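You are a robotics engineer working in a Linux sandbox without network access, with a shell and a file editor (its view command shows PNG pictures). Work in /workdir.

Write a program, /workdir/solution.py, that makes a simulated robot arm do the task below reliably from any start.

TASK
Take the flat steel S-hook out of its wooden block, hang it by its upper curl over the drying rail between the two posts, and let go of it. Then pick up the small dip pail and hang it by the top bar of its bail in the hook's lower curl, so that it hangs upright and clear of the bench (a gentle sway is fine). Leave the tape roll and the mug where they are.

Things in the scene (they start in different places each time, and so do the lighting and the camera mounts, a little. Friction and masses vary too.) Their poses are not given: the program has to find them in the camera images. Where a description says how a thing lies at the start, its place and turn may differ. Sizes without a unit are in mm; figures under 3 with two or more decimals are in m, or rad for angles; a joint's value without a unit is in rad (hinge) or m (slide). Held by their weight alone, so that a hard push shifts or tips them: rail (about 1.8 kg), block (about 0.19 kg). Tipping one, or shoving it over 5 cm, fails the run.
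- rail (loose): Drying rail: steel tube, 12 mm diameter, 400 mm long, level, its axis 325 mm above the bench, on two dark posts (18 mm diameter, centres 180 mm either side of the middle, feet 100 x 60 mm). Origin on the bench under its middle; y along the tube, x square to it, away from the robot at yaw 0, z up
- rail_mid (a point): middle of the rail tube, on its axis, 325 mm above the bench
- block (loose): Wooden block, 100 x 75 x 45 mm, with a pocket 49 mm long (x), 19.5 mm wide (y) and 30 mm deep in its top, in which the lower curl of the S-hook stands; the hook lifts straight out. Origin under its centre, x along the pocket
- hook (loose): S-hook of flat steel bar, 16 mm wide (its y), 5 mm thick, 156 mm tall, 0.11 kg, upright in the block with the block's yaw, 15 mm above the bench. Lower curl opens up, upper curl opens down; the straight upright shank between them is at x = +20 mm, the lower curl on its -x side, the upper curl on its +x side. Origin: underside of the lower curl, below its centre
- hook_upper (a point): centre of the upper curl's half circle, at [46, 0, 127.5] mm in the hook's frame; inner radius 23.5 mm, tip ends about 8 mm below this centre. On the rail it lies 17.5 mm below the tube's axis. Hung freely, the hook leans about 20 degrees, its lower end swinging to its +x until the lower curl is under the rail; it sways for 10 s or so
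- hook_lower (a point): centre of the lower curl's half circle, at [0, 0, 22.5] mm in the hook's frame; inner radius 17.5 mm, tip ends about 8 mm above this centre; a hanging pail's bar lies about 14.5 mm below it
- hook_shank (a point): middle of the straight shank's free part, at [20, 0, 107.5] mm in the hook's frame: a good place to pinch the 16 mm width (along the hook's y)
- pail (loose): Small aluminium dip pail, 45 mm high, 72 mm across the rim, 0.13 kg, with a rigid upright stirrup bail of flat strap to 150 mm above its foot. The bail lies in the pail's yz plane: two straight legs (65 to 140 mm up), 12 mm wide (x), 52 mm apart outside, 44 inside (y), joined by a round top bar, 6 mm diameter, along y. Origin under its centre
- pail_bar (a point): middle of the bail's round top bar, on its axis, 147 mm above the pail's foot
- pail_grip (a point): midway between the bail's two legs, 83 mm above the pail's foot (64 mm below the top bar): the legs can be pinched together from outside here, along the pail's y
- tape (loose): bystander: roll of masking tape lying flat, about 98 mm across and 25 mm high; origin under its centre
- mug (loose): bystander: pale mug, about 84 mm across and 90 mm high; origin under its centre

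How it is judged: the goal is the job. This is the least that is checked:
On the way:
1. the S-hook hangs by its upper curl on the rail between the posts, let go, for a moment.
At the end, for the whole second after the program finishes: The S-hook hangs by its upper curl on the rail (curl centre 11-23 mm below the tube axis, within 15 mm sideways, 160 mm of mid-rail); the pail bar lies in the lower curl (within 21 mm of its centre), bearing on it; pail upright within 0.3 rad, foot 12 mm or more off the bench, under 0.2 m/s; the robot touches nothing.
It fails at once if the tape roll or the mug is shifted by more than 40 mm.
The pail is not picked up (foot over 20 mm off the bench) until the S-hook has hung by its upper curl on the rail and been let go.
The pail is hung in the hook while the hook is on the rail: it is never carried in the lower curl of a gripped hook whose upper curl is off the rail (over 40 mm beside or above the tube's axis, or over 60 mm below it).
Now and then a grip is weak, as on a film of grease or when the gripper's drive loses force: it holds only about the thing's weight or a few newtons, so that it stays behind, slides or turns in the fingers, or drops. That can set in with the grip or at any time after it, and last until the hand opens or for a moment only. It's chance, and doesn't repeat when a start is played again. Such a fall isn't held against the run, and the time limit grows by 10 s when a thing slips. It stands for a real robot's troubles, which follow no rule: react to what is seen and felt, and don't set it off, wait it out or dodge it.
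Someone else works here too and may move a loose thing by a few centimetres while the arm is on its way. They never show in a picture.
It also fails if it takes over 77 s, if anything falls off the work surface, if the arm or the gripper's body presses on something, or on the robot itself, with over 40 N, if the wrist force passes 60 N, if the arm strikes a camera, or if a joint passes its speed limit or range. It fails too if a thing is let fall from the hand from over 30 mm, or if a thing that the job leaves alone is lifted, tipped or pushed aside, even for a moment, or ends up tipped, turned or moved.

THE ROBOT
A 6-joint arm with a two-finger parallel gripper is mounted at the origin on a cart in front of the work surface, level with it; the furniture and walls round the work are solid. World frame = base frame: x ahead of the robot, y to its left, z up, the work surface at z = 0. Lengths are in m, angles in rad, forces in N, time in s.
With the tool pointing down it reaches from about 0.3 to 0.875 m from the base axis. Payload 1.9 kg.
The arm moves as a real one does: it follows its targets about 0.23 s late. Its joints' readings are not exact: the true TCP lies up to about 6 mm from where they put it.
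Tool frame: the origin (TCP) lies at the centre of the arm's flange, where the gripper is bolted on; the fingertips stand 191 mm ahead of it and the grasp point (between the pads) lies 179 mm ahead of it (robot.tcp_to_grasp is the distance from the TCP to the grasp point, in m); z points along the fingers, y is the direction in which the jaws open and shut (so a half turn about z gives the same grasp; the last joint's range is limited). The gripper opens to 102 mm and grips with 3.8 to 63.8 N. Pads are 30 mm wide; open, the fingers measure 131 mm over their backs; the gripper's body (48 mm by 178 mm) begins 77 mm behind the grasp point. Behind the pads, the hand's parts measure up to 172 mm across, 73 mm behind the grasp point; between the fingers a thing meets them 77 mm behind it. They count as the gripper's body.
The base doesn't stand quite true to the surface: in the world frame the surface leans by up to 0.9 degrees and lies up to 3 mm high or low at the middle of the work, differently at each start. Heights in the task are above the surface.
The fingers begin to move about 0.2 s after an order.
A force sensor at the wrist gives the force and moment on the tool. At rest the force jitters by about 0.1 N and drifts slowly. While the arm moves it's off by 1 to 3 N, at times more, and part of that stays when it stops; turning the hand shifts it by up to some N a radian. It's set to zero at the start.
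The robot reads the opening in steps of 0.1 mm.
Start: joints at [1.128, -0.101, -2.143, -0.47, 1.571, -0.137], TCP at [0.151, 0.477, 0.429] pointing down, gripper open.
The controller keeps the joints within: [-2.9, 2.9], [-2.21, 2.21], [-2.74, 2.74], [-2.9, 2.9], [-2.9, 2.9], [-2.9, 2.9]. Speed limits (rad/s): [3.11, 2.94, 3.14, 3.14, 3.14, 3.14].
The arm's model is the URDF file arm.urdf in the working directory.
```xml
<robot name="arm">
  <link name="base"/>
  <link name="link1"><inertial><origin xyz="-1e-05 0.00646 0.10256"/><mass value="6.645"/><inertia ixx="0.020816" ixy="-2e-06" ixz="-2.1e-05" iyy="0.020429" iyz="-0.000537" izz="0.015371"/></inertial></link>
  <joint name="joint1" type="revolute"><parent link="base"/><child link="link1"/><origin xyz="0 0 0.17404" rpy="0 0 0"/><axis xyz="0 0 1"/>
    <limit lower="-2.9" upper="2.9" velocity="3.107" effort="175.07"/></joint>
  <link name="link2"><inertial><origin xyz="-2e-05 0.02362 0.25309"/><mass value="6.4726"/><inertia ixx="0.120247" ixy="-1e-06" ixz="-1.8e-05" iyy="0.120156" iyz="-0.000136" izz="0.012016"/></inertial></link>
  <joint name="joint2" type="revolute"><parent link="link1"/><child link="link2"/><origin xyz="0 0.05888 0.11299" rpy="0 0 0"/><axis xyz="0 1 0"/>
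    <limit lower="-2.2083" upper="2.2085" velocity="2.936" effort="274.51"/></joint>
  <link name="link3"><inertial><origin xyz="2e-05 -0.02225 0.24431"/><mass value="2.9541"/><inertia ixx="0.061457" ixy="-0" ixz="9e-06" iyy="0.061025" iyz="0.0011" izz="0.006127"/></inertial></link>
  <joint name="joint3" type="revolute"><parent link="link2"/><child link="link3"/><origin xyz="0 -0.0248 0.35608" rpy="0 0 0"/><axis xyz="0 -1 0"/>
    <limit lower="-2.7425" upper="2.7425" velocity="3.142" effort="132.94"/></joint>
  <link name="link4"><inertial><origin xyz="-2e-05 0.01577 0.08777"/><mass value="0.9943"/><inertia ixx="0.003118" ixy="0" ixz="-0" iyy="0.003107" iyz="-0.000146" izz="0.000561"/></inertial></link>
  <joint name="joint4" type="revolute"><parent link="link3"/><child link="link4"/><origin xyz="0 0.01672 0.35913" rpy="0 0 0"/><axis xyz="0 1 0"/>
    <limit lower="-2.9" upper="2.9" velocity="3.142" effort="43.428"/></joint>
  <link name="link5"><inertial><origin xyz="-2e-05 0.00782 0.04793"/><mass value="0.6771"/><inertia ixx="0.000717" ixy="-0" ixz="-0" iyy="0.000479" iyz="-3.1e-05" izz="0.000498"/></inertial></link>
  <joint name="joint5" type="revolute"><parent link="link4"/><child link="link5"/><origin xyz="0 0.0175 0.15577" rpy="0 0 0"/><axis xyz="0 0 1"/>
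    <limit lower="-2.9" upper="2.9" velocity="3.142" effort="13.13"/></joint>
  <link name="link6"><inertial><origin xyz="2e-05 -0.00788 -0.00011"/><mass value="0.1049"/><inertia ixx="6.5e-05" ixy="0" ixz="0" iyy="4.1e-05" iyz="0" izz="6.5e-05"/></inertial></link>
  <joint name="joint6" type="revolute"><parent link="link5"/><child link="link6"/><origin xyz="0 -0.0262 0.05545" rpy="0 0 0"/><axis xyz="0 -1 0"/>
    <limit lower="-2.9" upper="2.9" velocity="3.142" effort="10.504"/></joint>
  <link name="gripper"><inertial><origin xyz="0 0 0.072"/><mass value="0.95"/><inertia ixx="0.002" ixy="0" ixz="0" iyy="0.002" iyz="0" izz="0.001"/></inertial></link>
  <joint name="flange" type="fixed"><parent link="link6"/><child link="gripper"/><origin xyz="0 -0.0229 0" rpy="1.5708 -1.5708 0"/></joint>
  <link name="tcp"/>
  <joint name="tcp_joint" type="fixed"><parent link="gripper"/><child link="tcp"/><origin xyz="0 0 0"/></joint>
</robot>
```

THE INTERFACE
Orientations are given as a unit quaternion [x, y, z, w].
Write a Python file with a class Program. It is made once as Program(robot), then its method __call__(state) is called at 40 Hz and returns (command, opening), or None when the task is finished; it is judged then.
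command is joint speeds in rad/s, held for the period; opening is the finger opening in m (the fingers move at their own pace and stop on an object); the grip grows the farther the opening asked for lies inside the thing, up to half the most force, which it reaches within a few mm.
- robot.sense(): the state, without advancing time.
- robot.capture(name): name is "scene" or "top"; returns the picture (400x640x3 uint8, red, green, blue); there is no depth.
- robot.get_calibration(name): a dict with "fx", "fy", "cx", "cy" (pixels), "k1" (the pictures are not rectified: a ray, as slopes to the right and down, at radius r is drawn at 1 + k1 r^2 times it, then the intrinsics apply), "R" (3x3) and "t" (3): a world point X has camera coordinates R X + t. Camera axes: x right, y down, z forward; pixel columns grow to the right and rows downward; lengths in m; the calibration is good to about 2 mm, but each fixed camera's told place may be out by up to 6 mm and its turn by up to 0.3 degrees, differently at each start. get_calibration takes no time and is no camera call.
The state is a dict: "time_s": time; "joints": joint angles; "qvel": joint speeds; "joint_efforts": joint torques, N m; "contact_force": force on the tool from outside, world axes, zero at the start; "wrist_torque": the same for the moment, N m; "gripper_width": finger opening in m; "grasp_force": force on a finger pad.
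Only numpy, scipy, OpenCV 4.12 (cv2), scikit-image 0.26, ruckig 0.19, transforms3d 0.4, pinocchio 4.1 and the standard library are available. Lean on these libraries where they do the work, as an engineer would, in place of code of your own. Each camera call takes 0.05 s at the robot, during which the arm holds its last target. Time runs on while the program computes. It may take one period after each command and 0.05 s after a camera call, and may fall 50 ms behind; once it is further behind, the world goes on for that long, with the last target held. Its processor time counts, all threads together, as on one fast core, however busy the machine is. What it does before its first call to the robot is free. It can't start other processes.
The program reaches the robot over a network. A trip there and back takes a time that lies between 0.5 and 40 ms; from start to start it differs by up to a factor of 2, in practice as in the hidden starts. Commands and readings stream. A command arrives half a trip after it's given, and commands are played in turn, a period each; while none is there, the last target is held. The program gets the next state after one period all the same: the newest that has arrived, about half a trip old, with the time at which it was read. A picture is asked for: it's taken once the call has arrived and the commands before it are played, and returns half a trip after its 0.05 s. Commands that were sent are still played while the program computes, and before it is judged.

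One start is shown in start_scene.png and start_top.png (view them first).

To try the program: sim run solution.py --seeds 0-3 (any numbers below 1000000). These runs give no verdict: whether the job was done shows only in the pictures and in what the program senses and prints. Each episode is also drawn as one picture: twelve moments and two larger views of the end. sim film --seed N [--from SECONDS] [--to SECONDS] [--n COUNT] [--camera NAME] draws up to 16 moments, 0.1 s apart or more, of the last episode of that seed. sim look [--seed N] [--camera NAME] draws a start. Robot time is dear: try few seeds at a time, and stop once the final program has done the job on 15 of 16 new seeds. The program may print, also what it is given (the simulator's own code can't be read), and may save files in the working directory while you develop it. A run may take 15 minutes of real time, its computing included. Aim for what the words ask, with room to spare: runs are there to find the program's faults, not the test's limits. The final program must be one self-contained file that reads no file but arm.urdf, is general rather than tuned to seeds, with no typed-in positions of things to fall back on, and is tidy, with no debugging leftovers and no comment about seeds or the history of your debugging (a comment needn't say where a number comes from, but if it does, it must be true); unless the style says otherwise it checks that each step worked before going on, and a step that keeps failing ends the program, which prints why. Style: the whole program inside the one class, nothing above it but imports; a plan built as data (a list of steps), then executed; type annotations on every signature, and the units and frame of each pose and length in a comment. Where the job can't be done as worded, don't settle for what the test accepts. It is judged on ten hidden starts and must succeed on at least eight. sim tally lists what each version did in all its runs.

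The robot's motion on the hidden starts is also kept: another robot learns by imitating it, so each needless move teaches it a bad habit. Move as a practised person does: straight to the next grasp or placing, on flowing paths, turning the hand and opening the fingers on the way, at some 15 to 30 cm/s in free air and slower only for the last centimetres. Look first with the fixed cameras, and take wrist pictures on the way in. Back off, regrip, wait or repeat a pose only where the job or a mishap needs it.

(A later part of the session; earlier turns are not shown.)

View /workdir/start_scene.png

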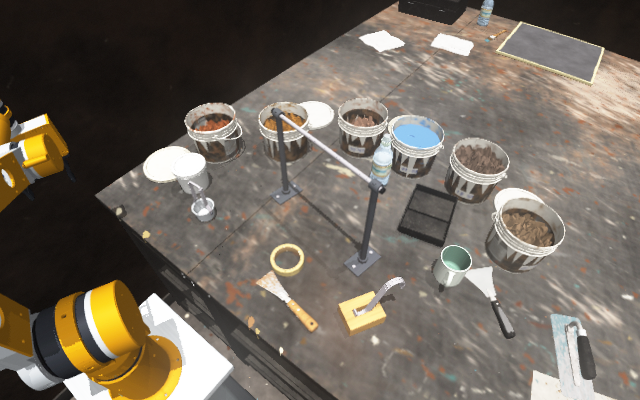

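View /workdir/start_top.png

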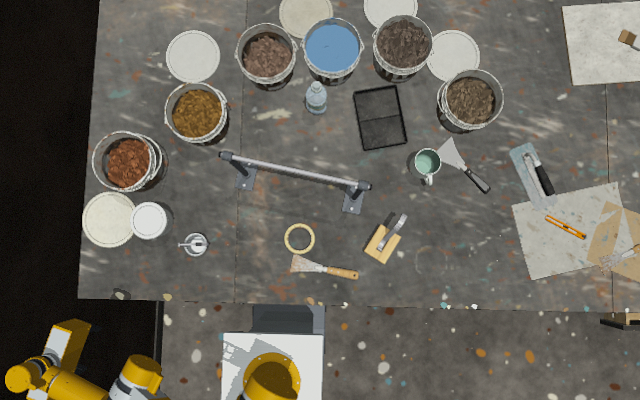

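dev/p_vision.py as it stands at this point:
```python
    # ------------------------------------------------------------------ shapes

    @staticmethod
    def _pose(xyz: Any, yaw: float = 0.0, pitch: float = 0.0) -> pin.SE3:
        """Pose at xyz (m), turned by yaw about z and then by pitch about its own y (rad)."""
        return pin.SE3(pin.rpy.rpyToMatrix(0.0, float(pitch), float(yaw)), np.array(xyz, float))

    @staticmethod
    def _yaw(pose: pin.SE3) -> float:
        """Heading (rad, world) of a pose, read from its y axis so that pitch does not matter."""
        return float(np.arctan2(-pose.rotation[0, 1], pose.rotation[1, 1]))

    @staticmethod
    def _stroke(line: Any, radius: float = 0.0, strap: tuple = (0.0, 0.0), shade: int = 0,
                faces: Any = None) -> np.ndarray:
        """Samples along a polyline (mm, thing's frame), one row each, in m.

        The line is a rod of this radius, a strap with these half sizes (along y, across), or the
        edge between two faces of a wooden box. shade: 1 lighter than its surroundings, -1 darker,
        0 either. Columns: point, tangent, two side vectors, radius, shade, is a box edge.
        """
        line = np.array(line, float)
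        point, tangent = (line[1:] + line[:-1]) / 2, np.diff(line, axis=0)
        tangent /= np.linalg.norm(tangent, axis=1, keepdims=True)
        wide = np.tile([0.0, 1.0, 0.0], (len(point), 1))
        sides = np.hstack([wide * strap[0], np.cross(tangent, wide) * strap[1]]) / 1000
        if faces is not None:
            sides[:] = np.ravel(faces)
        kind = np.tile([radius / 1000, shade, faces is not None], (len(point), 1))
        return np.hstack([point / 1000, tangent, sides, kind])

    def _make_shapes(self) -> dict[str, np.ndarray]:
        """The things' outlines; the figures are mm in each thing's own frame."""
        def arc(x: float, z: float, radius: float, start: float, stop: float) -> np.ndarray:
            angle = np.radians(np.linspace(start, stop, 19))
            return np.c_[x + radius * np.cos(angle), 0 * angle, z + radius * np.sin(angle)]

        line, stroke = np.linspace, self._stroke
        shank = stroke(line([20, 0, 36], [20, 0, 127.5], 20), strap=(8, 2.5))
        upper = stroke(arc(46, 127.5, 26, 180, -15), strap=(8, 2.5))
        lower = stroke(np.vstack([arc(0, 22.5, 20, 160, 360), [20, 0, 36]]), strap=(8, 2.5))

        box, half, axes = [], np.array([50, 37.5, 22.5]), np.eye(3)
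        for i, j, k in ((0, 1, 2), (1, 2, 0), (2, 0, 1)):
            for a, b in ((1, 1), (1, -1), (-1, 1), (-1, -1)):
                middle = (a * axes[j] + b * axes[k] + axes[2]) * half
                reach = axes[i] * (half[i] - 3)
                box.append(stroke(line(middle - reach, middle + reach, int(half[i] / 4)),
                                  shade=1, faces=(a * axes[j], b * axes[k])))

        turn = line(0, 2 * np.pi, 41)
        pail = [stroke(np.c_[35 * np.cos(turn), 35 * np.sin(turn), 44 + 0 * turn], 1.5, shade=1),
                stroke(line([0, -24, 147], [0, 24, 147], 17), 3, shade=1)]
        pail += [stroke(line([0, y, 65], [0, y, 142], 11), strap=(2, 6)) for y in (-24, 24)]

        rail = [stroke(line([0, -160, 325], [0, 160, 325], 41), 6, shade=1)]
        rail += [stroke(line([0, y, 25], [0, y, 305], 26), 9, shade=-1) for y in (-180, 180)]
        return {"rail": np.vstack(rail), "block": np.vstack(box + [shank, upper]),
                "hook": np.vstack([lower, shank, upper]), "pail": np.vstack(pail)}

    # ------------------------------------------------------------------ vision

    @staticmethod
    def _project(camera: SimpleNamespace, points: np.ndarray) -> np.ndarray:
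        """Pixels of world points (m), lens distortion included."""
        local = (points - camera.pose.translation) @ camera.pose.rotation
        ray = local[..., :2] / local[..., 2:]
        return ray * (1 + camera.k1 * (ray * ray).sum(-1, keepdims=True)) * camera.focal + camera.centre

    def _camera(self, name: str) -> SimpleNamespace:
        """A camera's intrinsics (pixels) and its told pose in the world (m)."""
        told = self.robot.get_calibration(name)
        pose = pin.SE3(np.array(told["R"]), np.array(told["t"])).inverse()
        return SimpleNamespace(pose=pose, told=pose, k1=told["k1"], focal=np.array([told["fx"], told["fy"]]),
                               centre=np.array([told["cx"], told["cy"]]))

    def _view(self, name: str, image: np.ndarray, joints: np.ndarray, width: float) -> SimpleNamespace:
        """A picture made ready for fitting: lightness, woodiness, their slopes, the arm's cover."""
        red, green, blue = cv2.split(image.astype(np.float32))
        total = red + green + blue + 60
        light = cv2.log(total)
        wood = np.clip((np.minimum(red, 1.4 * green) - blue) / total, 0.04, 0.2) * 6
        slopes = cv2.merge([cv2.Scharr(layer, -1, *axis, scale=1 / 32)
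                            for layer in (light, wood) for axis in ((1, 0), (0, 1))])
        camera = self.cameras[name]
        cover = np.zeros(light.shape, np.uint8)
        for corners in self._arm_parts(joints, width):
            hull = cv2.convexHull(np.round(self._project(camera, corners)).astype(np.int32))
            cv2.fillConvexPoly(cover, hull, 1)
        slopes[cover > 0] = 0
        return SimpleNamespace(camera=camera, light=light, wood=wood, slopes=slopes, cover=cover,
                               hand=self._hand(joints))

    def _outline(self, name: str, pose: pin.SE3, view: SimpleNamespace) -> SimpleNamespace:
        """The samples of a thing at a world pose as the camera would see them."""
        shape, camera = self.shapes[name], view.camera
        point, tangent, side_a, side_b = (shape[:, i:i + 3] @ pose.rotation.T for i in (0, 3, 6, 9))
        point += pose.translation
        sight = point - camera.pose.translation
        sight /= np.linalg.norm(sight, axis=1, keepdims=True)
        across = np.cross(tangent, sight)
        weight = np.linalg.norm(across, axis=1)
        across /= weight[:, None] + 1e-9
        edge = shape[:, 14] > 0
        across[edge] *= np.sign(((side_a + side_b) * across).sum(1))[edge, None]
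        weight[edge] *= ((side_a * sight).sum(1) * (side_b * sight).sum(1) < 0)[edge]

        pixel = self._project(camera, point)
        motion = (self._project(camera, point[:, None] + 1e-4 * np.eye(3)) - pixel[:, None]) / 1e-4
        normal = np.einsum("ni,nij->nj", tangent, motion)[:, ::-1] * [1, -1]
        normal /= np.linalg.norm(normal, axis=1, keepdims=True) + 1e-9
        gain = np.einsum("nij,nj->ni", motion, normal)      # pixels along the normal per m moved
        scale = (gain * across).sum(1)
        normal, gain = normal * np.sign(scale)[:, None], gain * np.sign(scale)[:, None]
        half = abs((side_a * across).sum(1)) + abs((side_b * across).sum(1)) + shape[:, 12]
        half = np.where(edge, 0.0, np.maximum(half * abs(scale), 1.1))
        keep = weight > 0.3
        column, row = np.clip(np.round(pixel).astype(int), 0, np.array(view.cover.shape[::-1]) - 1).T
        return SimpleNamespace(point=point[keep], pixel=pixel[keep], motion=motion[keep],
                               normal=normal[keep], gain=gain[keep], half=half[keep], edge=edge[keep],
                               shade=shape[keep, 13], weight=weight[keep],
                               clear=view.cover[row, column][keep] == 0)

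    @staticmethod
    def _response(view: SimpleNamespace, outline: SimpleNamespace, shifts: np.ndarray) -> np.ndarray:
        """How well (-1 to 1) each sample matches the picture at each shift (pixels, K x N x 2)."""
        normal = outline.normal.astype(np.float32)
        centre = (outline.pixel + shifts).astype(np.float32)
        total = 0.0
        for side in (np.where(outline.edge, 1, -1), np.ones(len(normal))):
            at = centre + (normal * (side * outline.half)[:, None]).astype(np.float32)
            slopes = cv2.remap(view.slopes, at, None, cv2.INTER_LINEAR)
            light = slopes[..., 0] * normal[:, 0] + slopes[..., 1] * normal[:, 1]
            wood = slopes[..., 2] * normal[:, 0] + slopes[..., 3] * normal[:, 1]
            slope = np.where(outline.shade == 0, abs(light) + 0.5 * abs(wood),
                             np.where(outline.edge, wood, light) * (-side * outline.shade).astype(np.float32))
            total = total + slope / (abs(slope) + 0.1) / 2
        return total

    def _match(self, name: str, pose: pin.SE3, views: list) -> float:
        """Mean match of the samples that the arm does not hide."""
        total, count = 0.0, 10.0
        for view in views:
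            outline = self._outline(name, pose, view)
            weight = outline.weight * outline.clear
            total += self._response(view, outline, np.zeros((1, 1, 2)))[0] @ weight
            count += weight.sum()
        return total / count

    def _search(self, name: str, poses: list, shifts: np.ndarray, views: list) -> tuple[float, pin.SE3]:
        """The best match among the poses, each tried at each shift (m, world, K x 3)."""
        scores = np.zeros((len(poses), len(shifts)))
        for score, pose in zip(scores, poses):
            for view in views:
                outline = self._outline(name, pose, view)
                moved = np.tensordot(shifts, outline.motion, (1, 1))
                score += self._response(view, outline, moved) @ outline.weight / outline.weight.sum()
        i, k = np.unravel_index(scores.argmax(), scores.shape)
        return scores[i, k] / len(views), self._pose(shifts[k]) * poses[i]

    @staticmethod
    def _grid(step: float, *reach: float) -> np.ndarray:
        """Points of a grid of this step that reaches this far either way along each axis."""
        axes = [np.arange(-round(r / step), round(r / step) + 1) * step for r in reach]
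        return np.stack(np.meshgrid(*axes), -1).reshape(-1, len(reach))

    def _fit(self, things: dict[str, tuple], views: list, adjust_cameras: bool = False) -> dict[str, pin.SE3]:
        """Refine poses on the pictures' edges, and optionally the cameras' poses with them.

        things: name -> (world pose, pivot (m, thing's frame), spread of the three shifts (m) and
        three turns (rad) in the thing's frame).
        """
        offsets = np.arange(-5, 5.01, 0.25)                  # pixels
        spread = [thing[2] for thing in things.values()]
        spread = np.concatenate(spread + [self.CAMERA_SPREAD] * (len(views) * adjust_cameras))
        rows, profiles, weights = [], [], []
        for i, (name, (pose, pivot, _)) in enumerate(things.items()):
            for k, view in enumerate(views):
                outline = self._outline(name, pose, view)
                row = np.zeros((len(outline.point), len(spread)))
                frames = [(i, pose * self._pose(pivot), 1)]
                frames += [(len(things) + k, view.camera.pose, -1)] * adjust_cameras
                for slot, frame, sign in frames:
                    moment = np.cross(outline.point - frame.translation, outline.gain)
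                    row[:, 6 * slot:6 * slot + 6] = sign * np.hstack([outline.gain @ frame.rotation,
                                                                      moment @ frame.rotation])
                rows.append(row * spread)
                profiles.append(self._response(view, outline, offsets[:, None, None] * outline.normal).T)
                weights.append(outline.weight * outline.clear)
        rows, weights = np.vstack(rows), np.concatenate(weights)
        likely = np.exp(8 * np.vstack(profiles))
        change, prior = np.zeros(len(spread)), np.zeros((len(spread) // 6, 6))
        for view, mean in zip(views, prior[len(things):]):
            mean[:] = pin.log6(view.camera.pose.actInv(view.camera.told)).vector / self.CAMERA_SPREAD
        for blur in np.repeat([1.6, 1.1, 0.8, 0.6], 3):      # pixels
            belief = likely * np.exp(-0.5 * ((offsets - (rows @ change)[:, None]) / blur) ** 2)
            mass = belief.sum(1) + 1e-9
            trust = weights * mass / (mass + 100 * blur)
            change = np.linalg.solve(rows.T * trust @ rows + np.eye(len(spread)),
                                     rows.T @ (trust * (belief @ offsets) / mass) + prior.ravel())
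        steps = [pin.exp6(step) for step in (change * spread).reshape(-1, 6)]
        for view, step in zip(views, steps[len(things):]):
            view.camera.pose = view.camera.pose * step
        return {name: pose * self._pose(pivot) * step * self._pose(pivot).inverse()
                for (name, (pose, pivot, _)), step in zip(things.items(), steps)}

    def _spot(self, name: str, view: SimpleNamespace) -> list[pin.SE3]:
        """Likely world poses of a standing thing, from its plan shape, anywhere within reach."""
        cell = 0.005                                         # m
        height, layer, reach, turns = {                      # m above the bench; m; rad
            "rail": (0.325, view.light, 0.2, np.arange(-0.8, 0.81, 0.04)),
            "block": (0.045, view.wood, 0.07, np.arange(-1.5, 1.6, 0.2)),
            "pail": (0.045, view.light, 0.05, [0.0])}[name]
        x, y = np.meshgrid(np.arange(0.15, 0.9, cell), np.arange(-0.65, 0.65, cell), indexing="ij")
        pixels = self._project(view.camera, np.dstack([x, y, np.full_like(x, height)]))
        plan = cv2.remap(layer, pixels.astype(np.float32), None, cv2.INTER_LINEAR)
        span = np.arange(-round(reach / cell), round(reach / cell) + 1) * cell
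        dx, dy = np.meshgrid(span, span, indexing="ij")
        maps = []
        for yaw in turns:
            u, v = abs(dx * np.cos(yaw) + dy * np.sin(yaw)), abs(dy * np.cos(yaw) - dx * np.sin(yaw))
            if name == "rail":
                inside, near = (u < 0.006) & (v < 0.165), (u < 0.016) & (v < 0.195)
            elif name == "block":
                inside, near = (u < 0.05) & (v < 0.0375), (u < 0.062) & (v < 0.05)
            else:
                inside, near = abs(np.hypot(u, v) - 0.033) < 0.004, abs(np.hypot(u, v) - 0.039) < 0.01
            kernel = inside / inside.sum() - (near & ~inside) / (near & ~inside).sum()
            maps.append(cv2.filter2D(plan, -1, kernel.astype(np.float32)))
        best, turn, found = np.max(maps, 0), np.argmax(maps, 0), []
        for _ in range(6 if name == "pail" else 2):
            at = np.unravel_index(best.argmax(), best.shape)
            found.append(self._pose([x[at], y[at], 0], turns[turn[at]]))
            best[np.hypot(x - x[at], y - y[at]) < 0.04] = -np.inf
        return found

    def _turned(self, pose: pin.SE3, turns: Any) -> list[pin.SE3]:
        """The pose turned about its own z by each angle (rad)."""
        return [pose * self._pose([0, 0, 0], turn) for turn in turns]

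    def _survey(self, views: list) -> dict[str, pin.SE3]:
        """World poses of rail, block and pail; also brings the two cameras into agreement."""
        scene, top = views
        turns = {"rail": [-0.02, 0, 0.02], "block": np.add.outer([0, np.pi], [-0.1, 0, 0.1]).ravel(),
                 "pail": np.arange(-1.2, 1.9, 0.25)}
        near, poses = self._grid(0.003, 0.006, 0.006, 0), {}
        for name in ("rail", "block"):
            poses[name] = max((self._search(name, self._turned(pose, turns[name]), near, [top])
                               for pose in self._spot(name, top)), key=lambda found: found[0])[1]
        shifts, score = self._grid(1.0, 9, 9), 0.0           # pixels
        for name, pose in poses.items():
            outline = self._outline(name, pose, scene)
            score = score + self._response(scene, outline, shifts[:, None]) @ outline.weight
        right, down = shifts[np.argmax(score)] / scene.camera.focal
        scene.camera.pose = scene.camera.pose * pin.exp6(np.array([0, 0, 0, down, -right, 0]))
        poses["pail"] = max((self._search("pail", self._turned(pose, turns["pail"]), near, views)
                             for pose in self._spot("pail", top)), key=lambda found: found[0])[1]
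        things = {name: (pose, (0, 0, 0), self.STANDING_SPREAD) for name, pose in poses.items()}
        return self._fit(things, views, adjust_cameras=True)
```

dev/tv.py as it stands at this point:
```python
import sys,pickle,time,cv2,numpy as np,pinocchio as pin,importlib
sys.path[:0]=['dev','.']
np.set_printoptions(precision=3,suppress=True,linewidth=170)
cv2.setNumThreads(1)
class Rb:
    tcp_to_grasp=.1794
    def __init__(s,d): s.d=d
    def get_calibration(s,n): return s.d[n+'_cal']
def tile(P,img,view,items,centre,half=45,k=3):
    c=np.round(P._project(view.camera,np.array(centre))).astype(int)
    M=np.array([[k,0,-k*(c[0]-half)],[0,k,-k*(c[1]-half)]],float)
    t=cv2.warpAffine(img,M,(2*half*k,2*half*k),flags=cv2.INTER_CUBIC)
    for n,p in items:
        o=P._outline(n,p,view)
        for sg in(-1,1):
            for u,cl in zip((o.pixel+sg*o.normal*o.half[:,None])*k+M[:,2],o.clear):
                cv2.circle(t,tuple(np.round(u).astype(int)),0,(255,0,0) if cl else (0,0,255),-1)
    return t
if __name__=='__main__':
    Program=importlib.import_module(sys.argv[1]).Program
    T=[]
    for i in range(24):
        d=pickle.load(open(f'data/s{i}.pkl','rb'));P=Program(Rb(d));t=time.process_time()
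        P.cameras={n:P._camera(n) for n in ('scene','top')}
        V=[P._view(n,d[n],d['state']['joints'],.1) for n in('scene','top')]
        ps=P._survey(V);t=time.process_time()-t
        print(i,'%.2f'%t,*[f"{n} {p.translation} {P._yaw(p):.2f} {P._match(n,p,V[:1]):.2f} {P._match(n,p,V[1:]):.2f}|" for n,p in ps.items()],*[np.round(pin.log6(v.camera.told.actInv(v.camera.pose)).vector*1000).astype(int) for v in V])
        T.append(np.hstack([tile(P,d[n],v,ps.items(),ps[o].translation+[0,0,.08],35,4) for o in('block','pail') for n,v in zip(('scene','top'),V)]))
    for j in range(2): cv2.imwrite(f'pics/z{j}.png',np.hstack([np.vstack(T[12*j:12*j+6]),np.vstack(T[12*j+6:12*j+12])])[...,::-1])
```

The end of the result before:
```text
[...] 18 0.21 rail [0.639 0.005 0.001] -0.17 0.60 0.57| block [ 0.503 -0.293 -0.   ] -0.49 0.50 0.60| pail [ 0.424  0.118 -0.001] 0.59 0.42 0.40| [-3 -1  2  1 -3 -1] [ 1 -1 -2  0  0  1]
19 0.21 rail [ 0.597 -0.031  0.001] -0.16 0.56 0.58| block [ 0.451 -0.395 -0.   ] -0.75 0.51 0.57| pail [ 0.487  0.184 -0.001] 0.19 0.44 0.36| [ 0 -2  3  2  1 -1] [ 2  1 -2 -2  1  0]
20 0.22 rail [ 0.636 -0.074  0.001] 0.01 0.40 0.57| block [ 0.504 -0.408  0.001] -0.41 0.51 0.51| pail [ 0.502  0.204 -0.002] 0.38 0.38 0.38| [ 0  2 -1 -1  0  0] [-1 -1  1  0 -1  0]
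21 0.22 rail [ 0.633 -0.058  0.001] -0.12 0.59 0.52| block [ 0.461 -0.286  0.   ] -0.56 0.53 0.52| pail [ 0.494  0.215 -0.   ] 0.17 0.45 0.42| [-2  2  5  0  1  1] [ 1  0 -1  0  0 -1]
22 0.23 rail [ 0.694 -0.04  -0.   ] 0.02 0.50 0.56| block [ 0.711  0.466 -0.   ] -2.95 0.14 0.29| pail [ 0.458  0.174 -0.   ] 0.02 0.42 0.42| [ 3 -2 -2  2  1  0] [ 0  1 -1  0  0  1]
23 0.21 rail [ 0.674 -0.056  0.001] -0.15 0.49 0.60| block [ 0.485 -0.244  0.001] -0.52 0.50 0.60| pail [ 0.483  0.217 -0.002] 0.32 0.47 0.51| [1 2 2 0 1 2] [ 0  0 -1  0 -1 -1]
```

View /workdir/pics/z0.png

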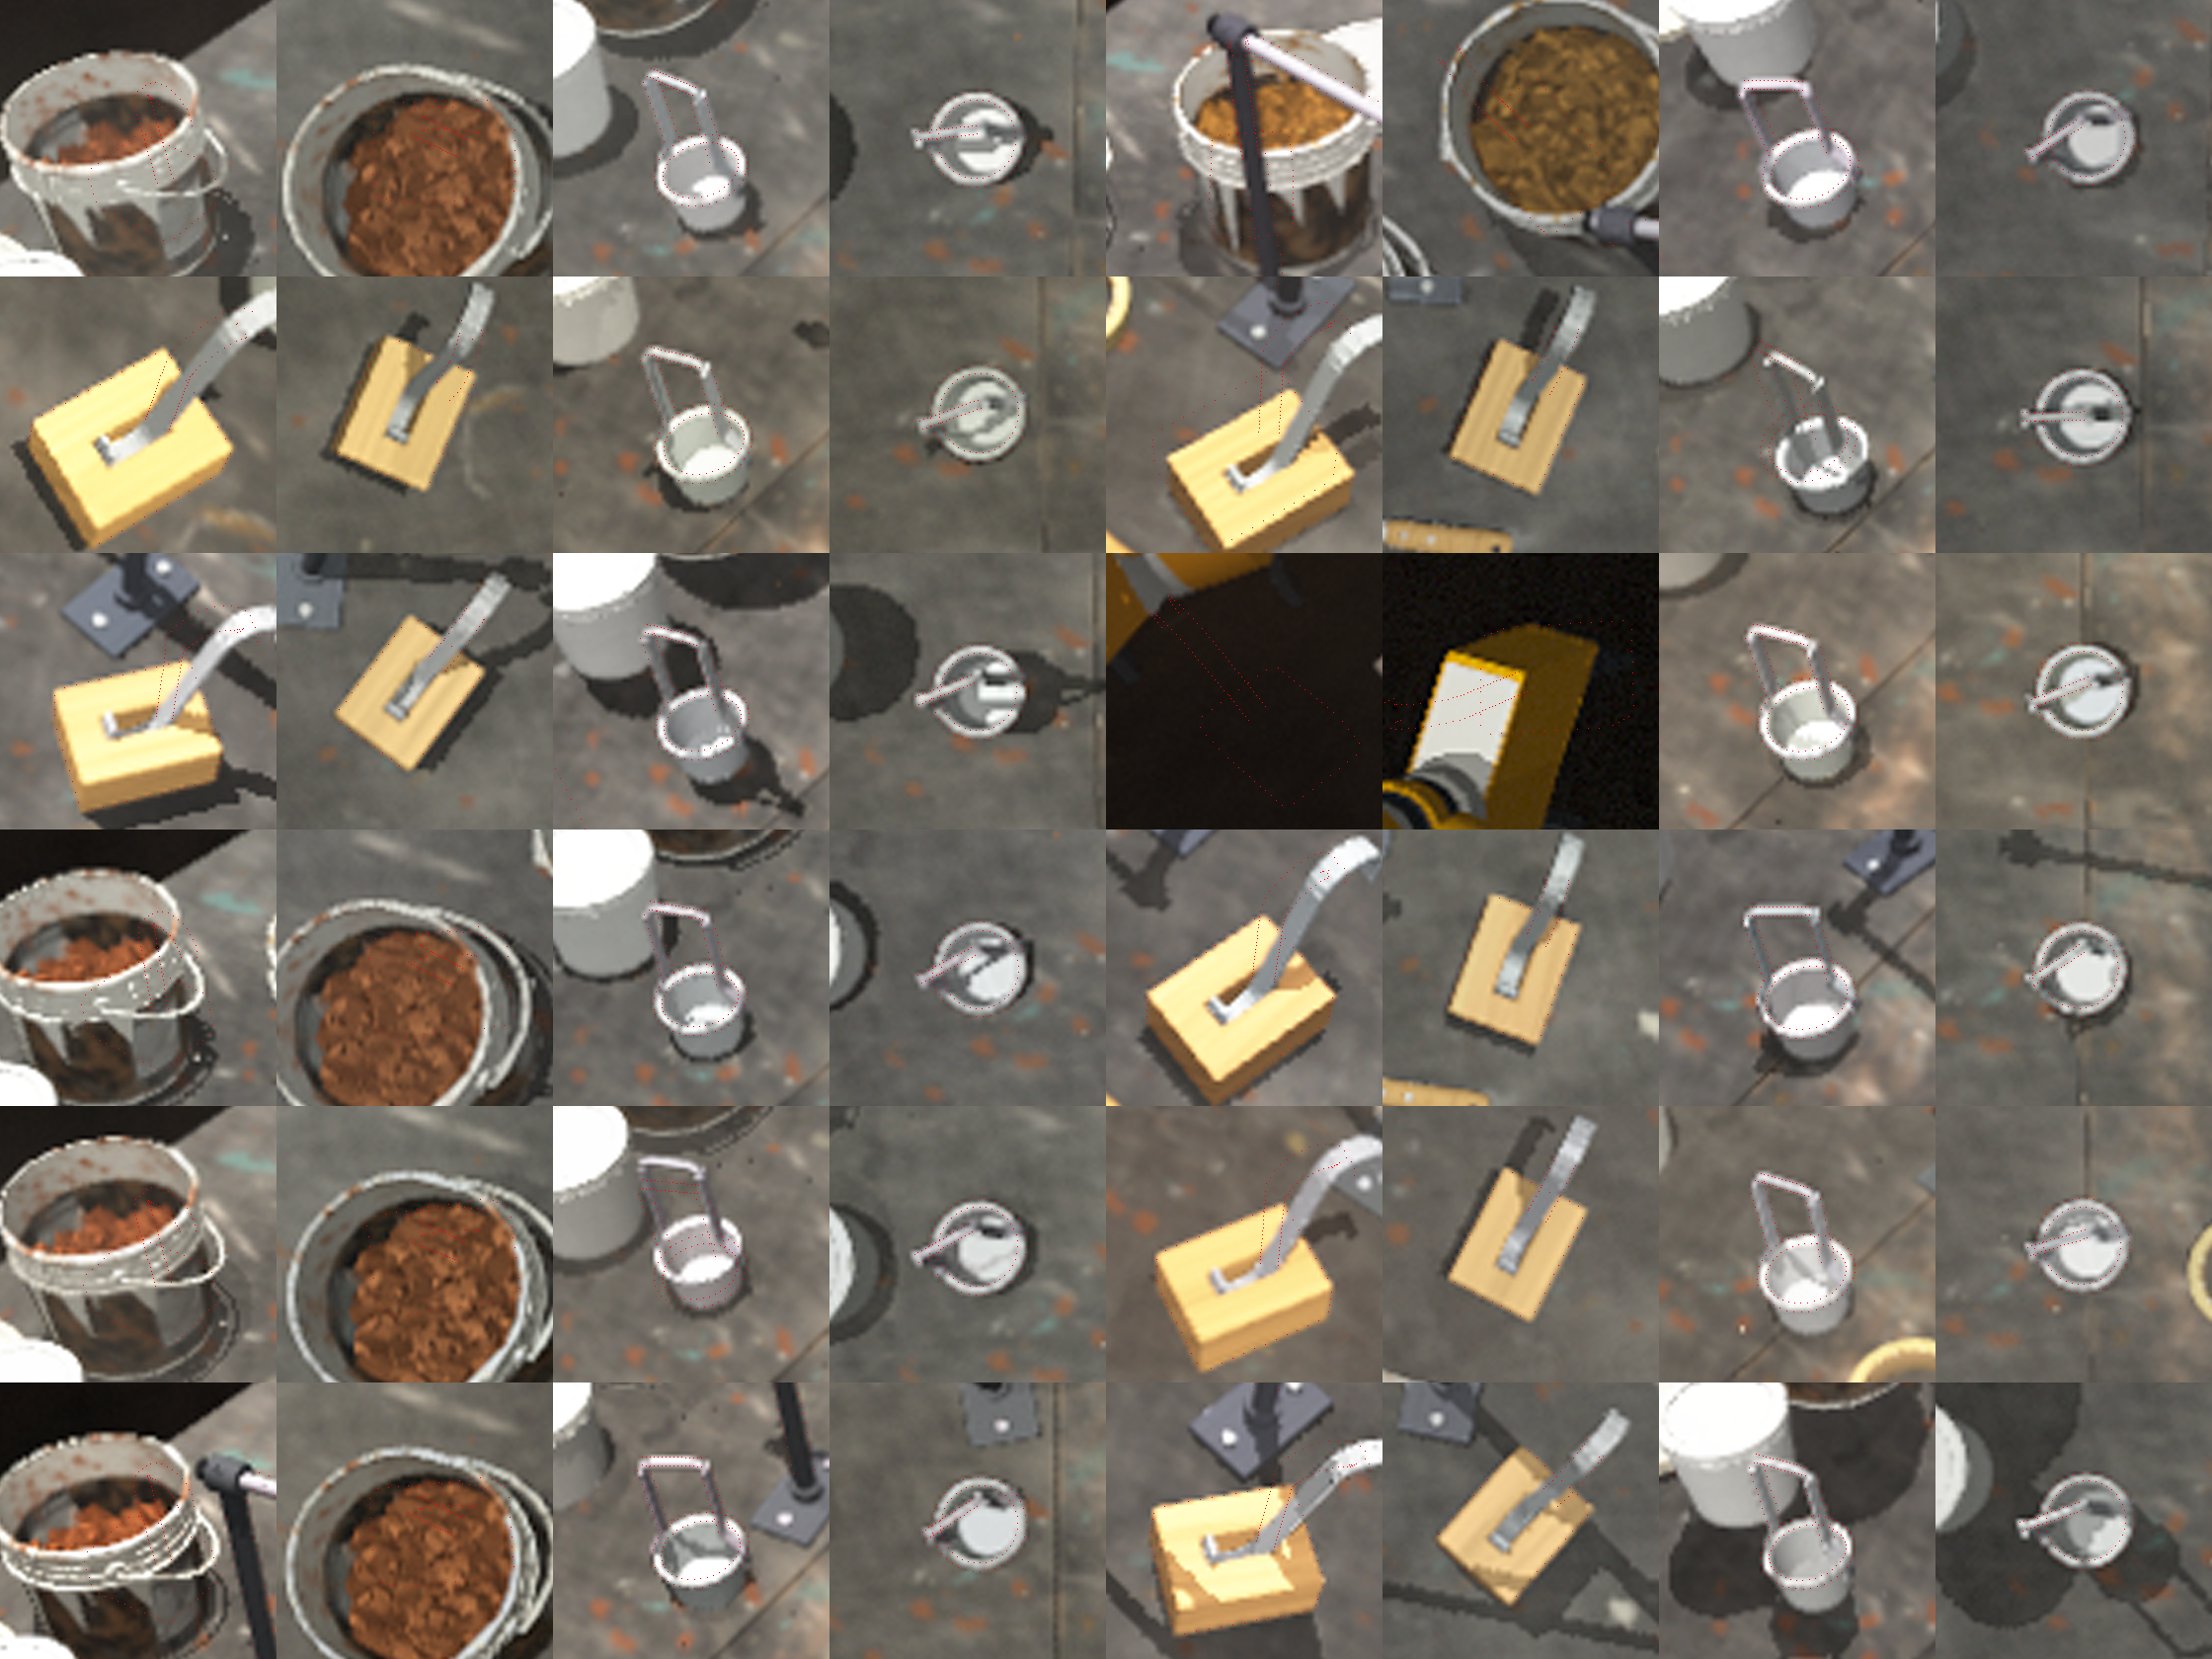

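```bash
cd /workdir; python - <<'E'
s=open('dev/p_vision.py').read()
s=s.replace('''        pose = pin.SE3(np.array(told["R"]), np.array(told["t"])).inverse()
        return SimpleNamespace(pose=pose, told=pose, k1=told["k1"], focal=np.array([told["fx"], told["fy"]]),
                               centre=np.array([told["cx"], told["cy"]]))''','''        return SimpleNamespace(
            pose=pin.SE3(np.array(told["R"]), np.array(told["t"])).inverse(), k1=told["k1"],
            focal=np.array([told["fx"], told["fy"]]), centre=np.array([told["cx"], told["cy"]]))''')
s=s.replace('''"block": np.vstack(box + [shank, upper]),
                "hook": np.vstack([lower, shank, upper]), "pail": np.vstack(pail)}''','''"block": np.vstack(box), "pail": np.vstack(pail),
                "hook": np.vstack([lower, shank, upper]), "hook in block": np.vstack([shank, upper])}''')
a=s.index("        rows, profiles, weights = [], [], []"); b=s.index("        steps = [pin.exp6")
s=s[:a]+'''        rows, profiles, weights, starts = [], [], [], []
        for i, (name, (pose, pivot, _)) in enumerate(things.items()):
            for k, view in enumerate(views):
                outline = self._outline(name, pose, view)
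                row = np.zeros((len(outline.point), len(spread)))
                frames = [(i, pose * self._pose(pivot), 1)]
                frames += [(len(things) + k, view.camera.pose, -1)] * adjust_cameras
                for slot, frame, sign in frames:
                    moment = np.cross(outline.point - frame.translation, outline.gain)
                    row[:, 6 * slot:6 * slot + 6] = sign * np.hstack([outline.gain @ frame.rotation,
                                                                      moment @ frame.rotation])
                shift = self._slide(outline, view)[1] if adjust_cameras else np.zeros(2)
                rows.append(row * spread)
                profiles.append(self._response(view, outline, shift + offsets[:, None, None] * outline.normal).T)
                weights.append(outline.weight * outline.clear)
                starts.append(outline.normal @ shift)
        rows, weights, expected = np.vstack(rows), np.concatenate(weights), np.concatenate(starts)
        likely, offsets = np.exp(8 * np.vstack(profiles)), expected[:, None] + offsets
        for blur in np.repeat([1.6, 1.1, 0.8, 0.6], 3):      # pixels
            belief = likely * np.exp(-0.5 * ((offsets - expected[:, None]) / blur) ** 2)
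            mass = belief.sum(1) + 1e-9
            trust = weights * mass / (mass + 100 * blur)
            change = np.linalg.solve(rows.T * trust @ rows + np.eye(len(spread)),
                                     rows.T @ (trust * (belief * offsets).sum(1) / mass))
            expected = rows @ change
'''+s[b:]
s=s.replace('''    @staticmethod
    def _grid(''','''    def _slide(self, outline: SimpleNamespace, view: SimpleNamespace) -> tuple[float, np.ndarray]:
        """The best match of an outline slid as far as a camera may be out, and the slide (pixels)."""
        shifts = self._grid(1.0, 9, 9)
        scores = self._response(view, outline, shifts[:, None]) @ outline.weight / outline.weight.sum()
        return scores.max(), shifts[scores.argmax()]

    @staticmethod
    def _grid(''')
s=s.replace('range(6 if name == "pail" else 2)','range(10)')
a=s.index("        turns = {\"rail\": [-0.02"); b=s.index("        things = {name: (pose, (0, 0, 0)")
s=s[:a]+'''        turns = {"rail": [-0.02, 0, 0.02], "block": [-0.1, 0, 0.1], "pail": np.arange(-1.2, 1.9, 0.2)}
        near, poses = self._grid(0.002, 0.004, 0.004, 0), {}
        for name in turns:
            found = [self._search(name, self._turned(pose, turns[name]), near, [top])
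                     for pose in self._spot(name, top)]
            found = sorted(found, key=lambda f: -f[0])[:3]
            poses[name] = max(found, key=lambda f: f[0] + self._slide(self._outline(name, f[1], scene), scene)[0])[1]
'''+s[b:]
s+='''
    def _hook_in_block(self, block: pin.SE3, views: list) -> pin.SE3:
        """World pose of the hook, which leans about its lower curl's centre in the pocket."""
        centre = self._pose(self.LOWER_CURL)
        poses = [block * self._pose([0, 0, 0.015]) * centre * pin.exp6(np.array([0, 0, 0, roll, pitch, 0]))
                 * centre.inverse() for roll in (-0.06, 0, 0.06) for pitch in np.arange(0, 0.37, 0.06)]
        pose = self._search("hook in block", poses, np.zeros((1, 3)), views)[1]
        spread = np.array([0.002, 0.001, 0.001, 0.05, 0.1, 0.03])
        return self._fit({"hook in block": (pose, self.LOWER_CURL, spread)}, views)["hook in block"]
'''
open('dev/p_vision.py','w').write(s)
s=open('dev/tv.py').read()
s=s.replace("ps=P._survey(V);","ps=P._survey(V);ps['hook in block']=P._hook_in_block(ps['block'],V);h=ps['block'].actInv(ps['hook in block']);")
s=s.replace("*[np.round(pin.log6(v.camera.told.actInv(v.camera.pose)).vector*1000).astype(int) for v in V]","h.act(np.array([0,0,.0225]))*1000,np.degrees(pin.rpy.matrixToRpy(h.rotation)).round(1)")
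s=s.replace("{n} {p.translation}","{n[0]} {p.translation}").replace("+[0,0,.08]","+[0.01,0,.1]")
open('dev/tv.py','w').write(s)
E
sed -i '1i\    LOWER_CURL=np.array([0,0,.0225])' dev/p_tmp.py
cat dev/p_head.py dev/p_tmp.py dev/p_vision.py > dev/v0.py; python dev/tv.py v0
```

View /workdir/pics/z0.png

```text
0 0.26 r [ 0.689 -0.121  0.   ] -0.20 0.41 0.55| b [ 0.497 -0.248  0.   ] -0.39 0.56 0.56| p [0.51  0.203 0.001] 0.12 0.45 0.40| h [ 0.489 -0.244  0.016] -0.40 0.46 0.49| [-0.516  0.086 37.447] [-0.  20.9 -0.4]
1 0.26 r [ 0.697 -0.024 -0.001] 0.18 0.47 0.53| b [ 0.425 -0.396  0.001] -0.44 0.57 0.59| p [ 0.452  0.175 -0.   ] 0.32 0.44 0.35| h [ 0.417 -0.392  0.018] -0.44 0.46 0.45| [-0.465  0.122 37.488] [-0.  20.9 -0.2]
2 0.26 r [ 0.647 -0.016  0.   ] -0.17 0.62 0.55| b [ 0.509 -0.268  0.   ] -0.68 0.59 0.56| p [ 0.461  0.222 -0.   ] 0.34 0.54 0.48| h [ 0.502 -0.262  0.017] -0.68 0.45 0.49| [-1.     0.196 37.548] [ 0.2 21.1 -0.2]
3 0.24 r [ 0.711 -0.045  0.001] 0.08 0.46 0.52| b [ 0.466 -0.389  0.001] -0.43 0.57 0.57| p [ 0.48   0.23  -0.002] 0.49 0.48 0.36| h [ 0.459 -0.385  0.017] -0.44 0.41 0.46| [-0.212  0.013 37.411] [ 0.2 19.2 -0.5]
4 0.25 r [ 0.682 -0.053  0.   ] -0.17 0.53 0.55| b [ 0.444 -0.355  0.001] -0.73 0.57 0.56| p [ 0.506  0.249 -0.001] 0.44 0.45 0.41| h [ 0.439 -0.35   0.017] -0.74 0.44 0.46| [-0.309  0.024 37.363] [-0.5 19.1 -0.5]
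5 0.25 r [0.635 0.002 0.001] 0.17 0.66 0.55| b [ 0.488 -0.295  0.   ] -0.38 0.59 0.58| p [ 0.488  0.184 -0.001] 0.57 0.47 0.38| h [ 0.481 -0.292  0.017] -0.39 0.47 0.45| [-0.571  0.137 37.477] [ 0.4 20.5 -0.5]
6 0.24 r [ 0.69  -0.022  0.   ] -0.09 0.55 0.56| b [ 0.523 -0.291  0.001] -0.36 0.54 0.50| p [ 0.414  0.224 -0.   ] 0.63 0.45 0.43| h [ 0.515 -0.289  0.017] -0.37 0.47 0.46| [-0.207 -0.098 37.42 ] [-0.4 20.8 -0.5]
7 0.25 r [ 0.609 -0.033  0.001] -0.11 0.61 0.56| b [ 0.448 -0.274 -0.001] -0.43 0.59 0.58| p [ 0.451  0.17  -0.   ] 0.03 0.45 0.42| h [ 0.441 -0.27   0.016] -0.44 0.45 0.47| [-0.748  0.178 37.402] [ 0.6 19.9 -0.6]
8 0.24 r [ 0.678 -0.058 -0.   ] -0.02 0.58 0.56| b [ 0.438 -0.322  0.001] -0.69 0.47 0.55| p [ 0.42   0.124 -0.001] 0.35 0.46 0.39| h [ 0.432 -0.317  0.017] -0.70 0.49 0.48| [-0.367  0.013 37.368] [-0.1 18.9 -0.3]
9 0.24 r [0.638 0.019 0.   ] -0.16 0.63 0.55| b [ 0.461 -0.283  0.001] -0.35 0.58 0.58| p [ 0.473  0.129 -0.001] 0.59 0.42 0.38| h [ 0.453 -0.28   0.017] -0.36 0.46 0.47| [-0.362 -0.032 37.4  ] [-0.8 21.3 -0.6]
10 0.24 r [ 0.673 -0.062  0.   ] -0.06 0.43 0.52| b [ 0.489 -0.219  0.   ] -0.50 0.57 0.57| p [0.483 0.128 0.001] 0.21 0.42 0.30| h [ 0.483 -0.215  0.017] -0.50 0.50 0.46| [-0.124 -0.023 37.354] [ 0.2 20.4 -0. ]
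11 0.24 r [ 0.63  -0.081  0.   ] -0.19 0.51 0.57| b [ 0.475 -0.311  0.001] -0.72 0.58 0.58| p [ 0.453  0.25  -0.002] 0.35 0.47 0.46| h [ 0.469 -0.305  0.018] -0.72 0.50 0.45| [-0.676  0.029 37.465] [-0.1 19.9  0.1]
12 0.23 r [ 0.631 -0.023  0.001] -0.13 0.62 0.56| b [ 0.485 -0.37   0.001] -0.78 0.59 0.58| p [ 0.526  0.171 -0.002] 0.37 0.39 0.32| h [ 0.48  -0.364  0.016] -0.79 0.46 0.47| [-0.307  0.053 37.297] [ 0.2 18.3 -0.5]
13 0.24 r [ 0.694 -0.05   0.   ] -0.10 0.49 0.56| b [ 0.493 -0.311  0.   ] -0.83 0.59 0.57| p [0.505 0.267 0.   ] 0.52 0.45 0.40| h [ 0.488 -0.305  0.016] -0.83 0.51 0.46| [-0.487  0.099 37.38 ] [-0.1 20.2 -0.1]
14 0.25 r [ 0.666 -0.029  0.001] 0.12 0.50 0.55| b [ 0.454 -0.333  0.001] -0.64 0.58 0.59| p [ 0.46   0.192 -0.001] 0.37 0.38 0.34| h [ 0.447 -0.327  0.017] -0.66 0.49 0.46| [-0.999  0.229 37.644] [-0.1 20.4 -0.8]
15 0.25 r [ 0.707 -0.051 -0.   ] 0.12 0.51 0.55| b [ 0.486 -0.305 -0.001] -0.54 0.58 0.54| p [0.499 0.215 0.001] 0.26 0.45 0.43| h [ 0.479 -0.3    0.016] -0.55 0.48 0.44| [-0.643  0.133 37.397] [ 0.5 21.7 -0.2]
16 0.26 r [ 0.685 -0.063  0.001] -0.06 0.57 0.56| b [ 0.417 -0.33   0.002] -0.35 0.58 0.56| p [ 0.48   0.179 -0.002] 0.54 0.43 0.40| h [ 0.409 -0.328  0.018] -0.36 0.47 0.45| [-0.21   0.102 37.359] [-0.5 19.2 -0.8]
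17 0.26 r [ 0.698 -0.077  0.001] -0.06 0.43 0.53| b [ 0.483 -0.337  0.001] -0.36 0.60 0.58| p [ 0.489  0.114 -0.001] 0.52 0.44 0.43| h [ 0.475 -0.334  0.017] -0.37 0.49 0.47| [-0.552  0.018 37.483] [ 0.3 20.1 -0.5]
18 0.27 r [0.639 0.003 0.001] -0.17 0.60 0.57| b [ 0.503 -0.294  0.   ] -0.49 0.58 0.58| p [ 0.424  0.117 -0.002] 0.62 0.42 0.41| h [ 0.496 -0.29   0.017] -0.50 0.48 0.49| [-0.98   0.197 37.514] [ 0.4 20.1 -0.2]
19 0.26 r [ 0.597 -0.031  0.001] -0.16 0.56 0.58| b [ 0.45  -0.395 -0.   ] -0.75 0.60 0.59| p [ 0.487  0.184 -0.001] 0.21 0.43 0.36| h [ 0.445 -0.389  0.016] -0.77 0.49 0.47| [-0.245  0.008 37.491] [ 0.4 20.5 -0.7]
20 0.27 r [ 0.637 -0.075  0.001] 0.01 0.41 0.56| b [ 0.504 -0.406  0.001] -0.40 0.58 0.57| p [ 0.503  0.205 -0.002] 0.37 0.38 0.37| h [ 0.498 -0.404  0.017] -0.40 0.50 0.43| [-0.221 -0.005 37.463] [-0.4 18.8 -0.1]
21 0.26 r [ 0.633 -0.058  0.001] -0.12 0.59 0.52| b [ 0.46  -0.286  0.001] -0.57 0.58 0.57| p [ 0.494  0.215 -0.001] 0.22 0.46 0.42| h [ 0.453 -0.282  0.017] -0.57 0.46 0.45| [-0.565  0.167 37.494] [-0.4 20.6 -0.3]
22 0.26 r [ 0.694 -0.037 -0.001] 0.02 0.50 0.56| b [0.718 0.487 0.001] 1.52 -0.05 0.26| p [ 0.456  0.176 -0.001] -0.01 0.42 0.40| h [0.72  0.483 0.016] 1.53 0.25 0.27| [-0.219 -0.05  37.497] [-4.2 10.  -0.3]
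23 0.26 r [ 0.674 -0.056  0.001] -0.15 0.49 0.60| b [ 0.485 -0.244  0.001] -0.51 0.58 0.59| p [ 0.484  0.217 -0.002] 0.34 0.47 0.52| h [ 0.478 -0.24   0.018] -0.51 0.49 0.48| [-0.949  0.131 37.439] [ 0.4 18.5  0.2]
```

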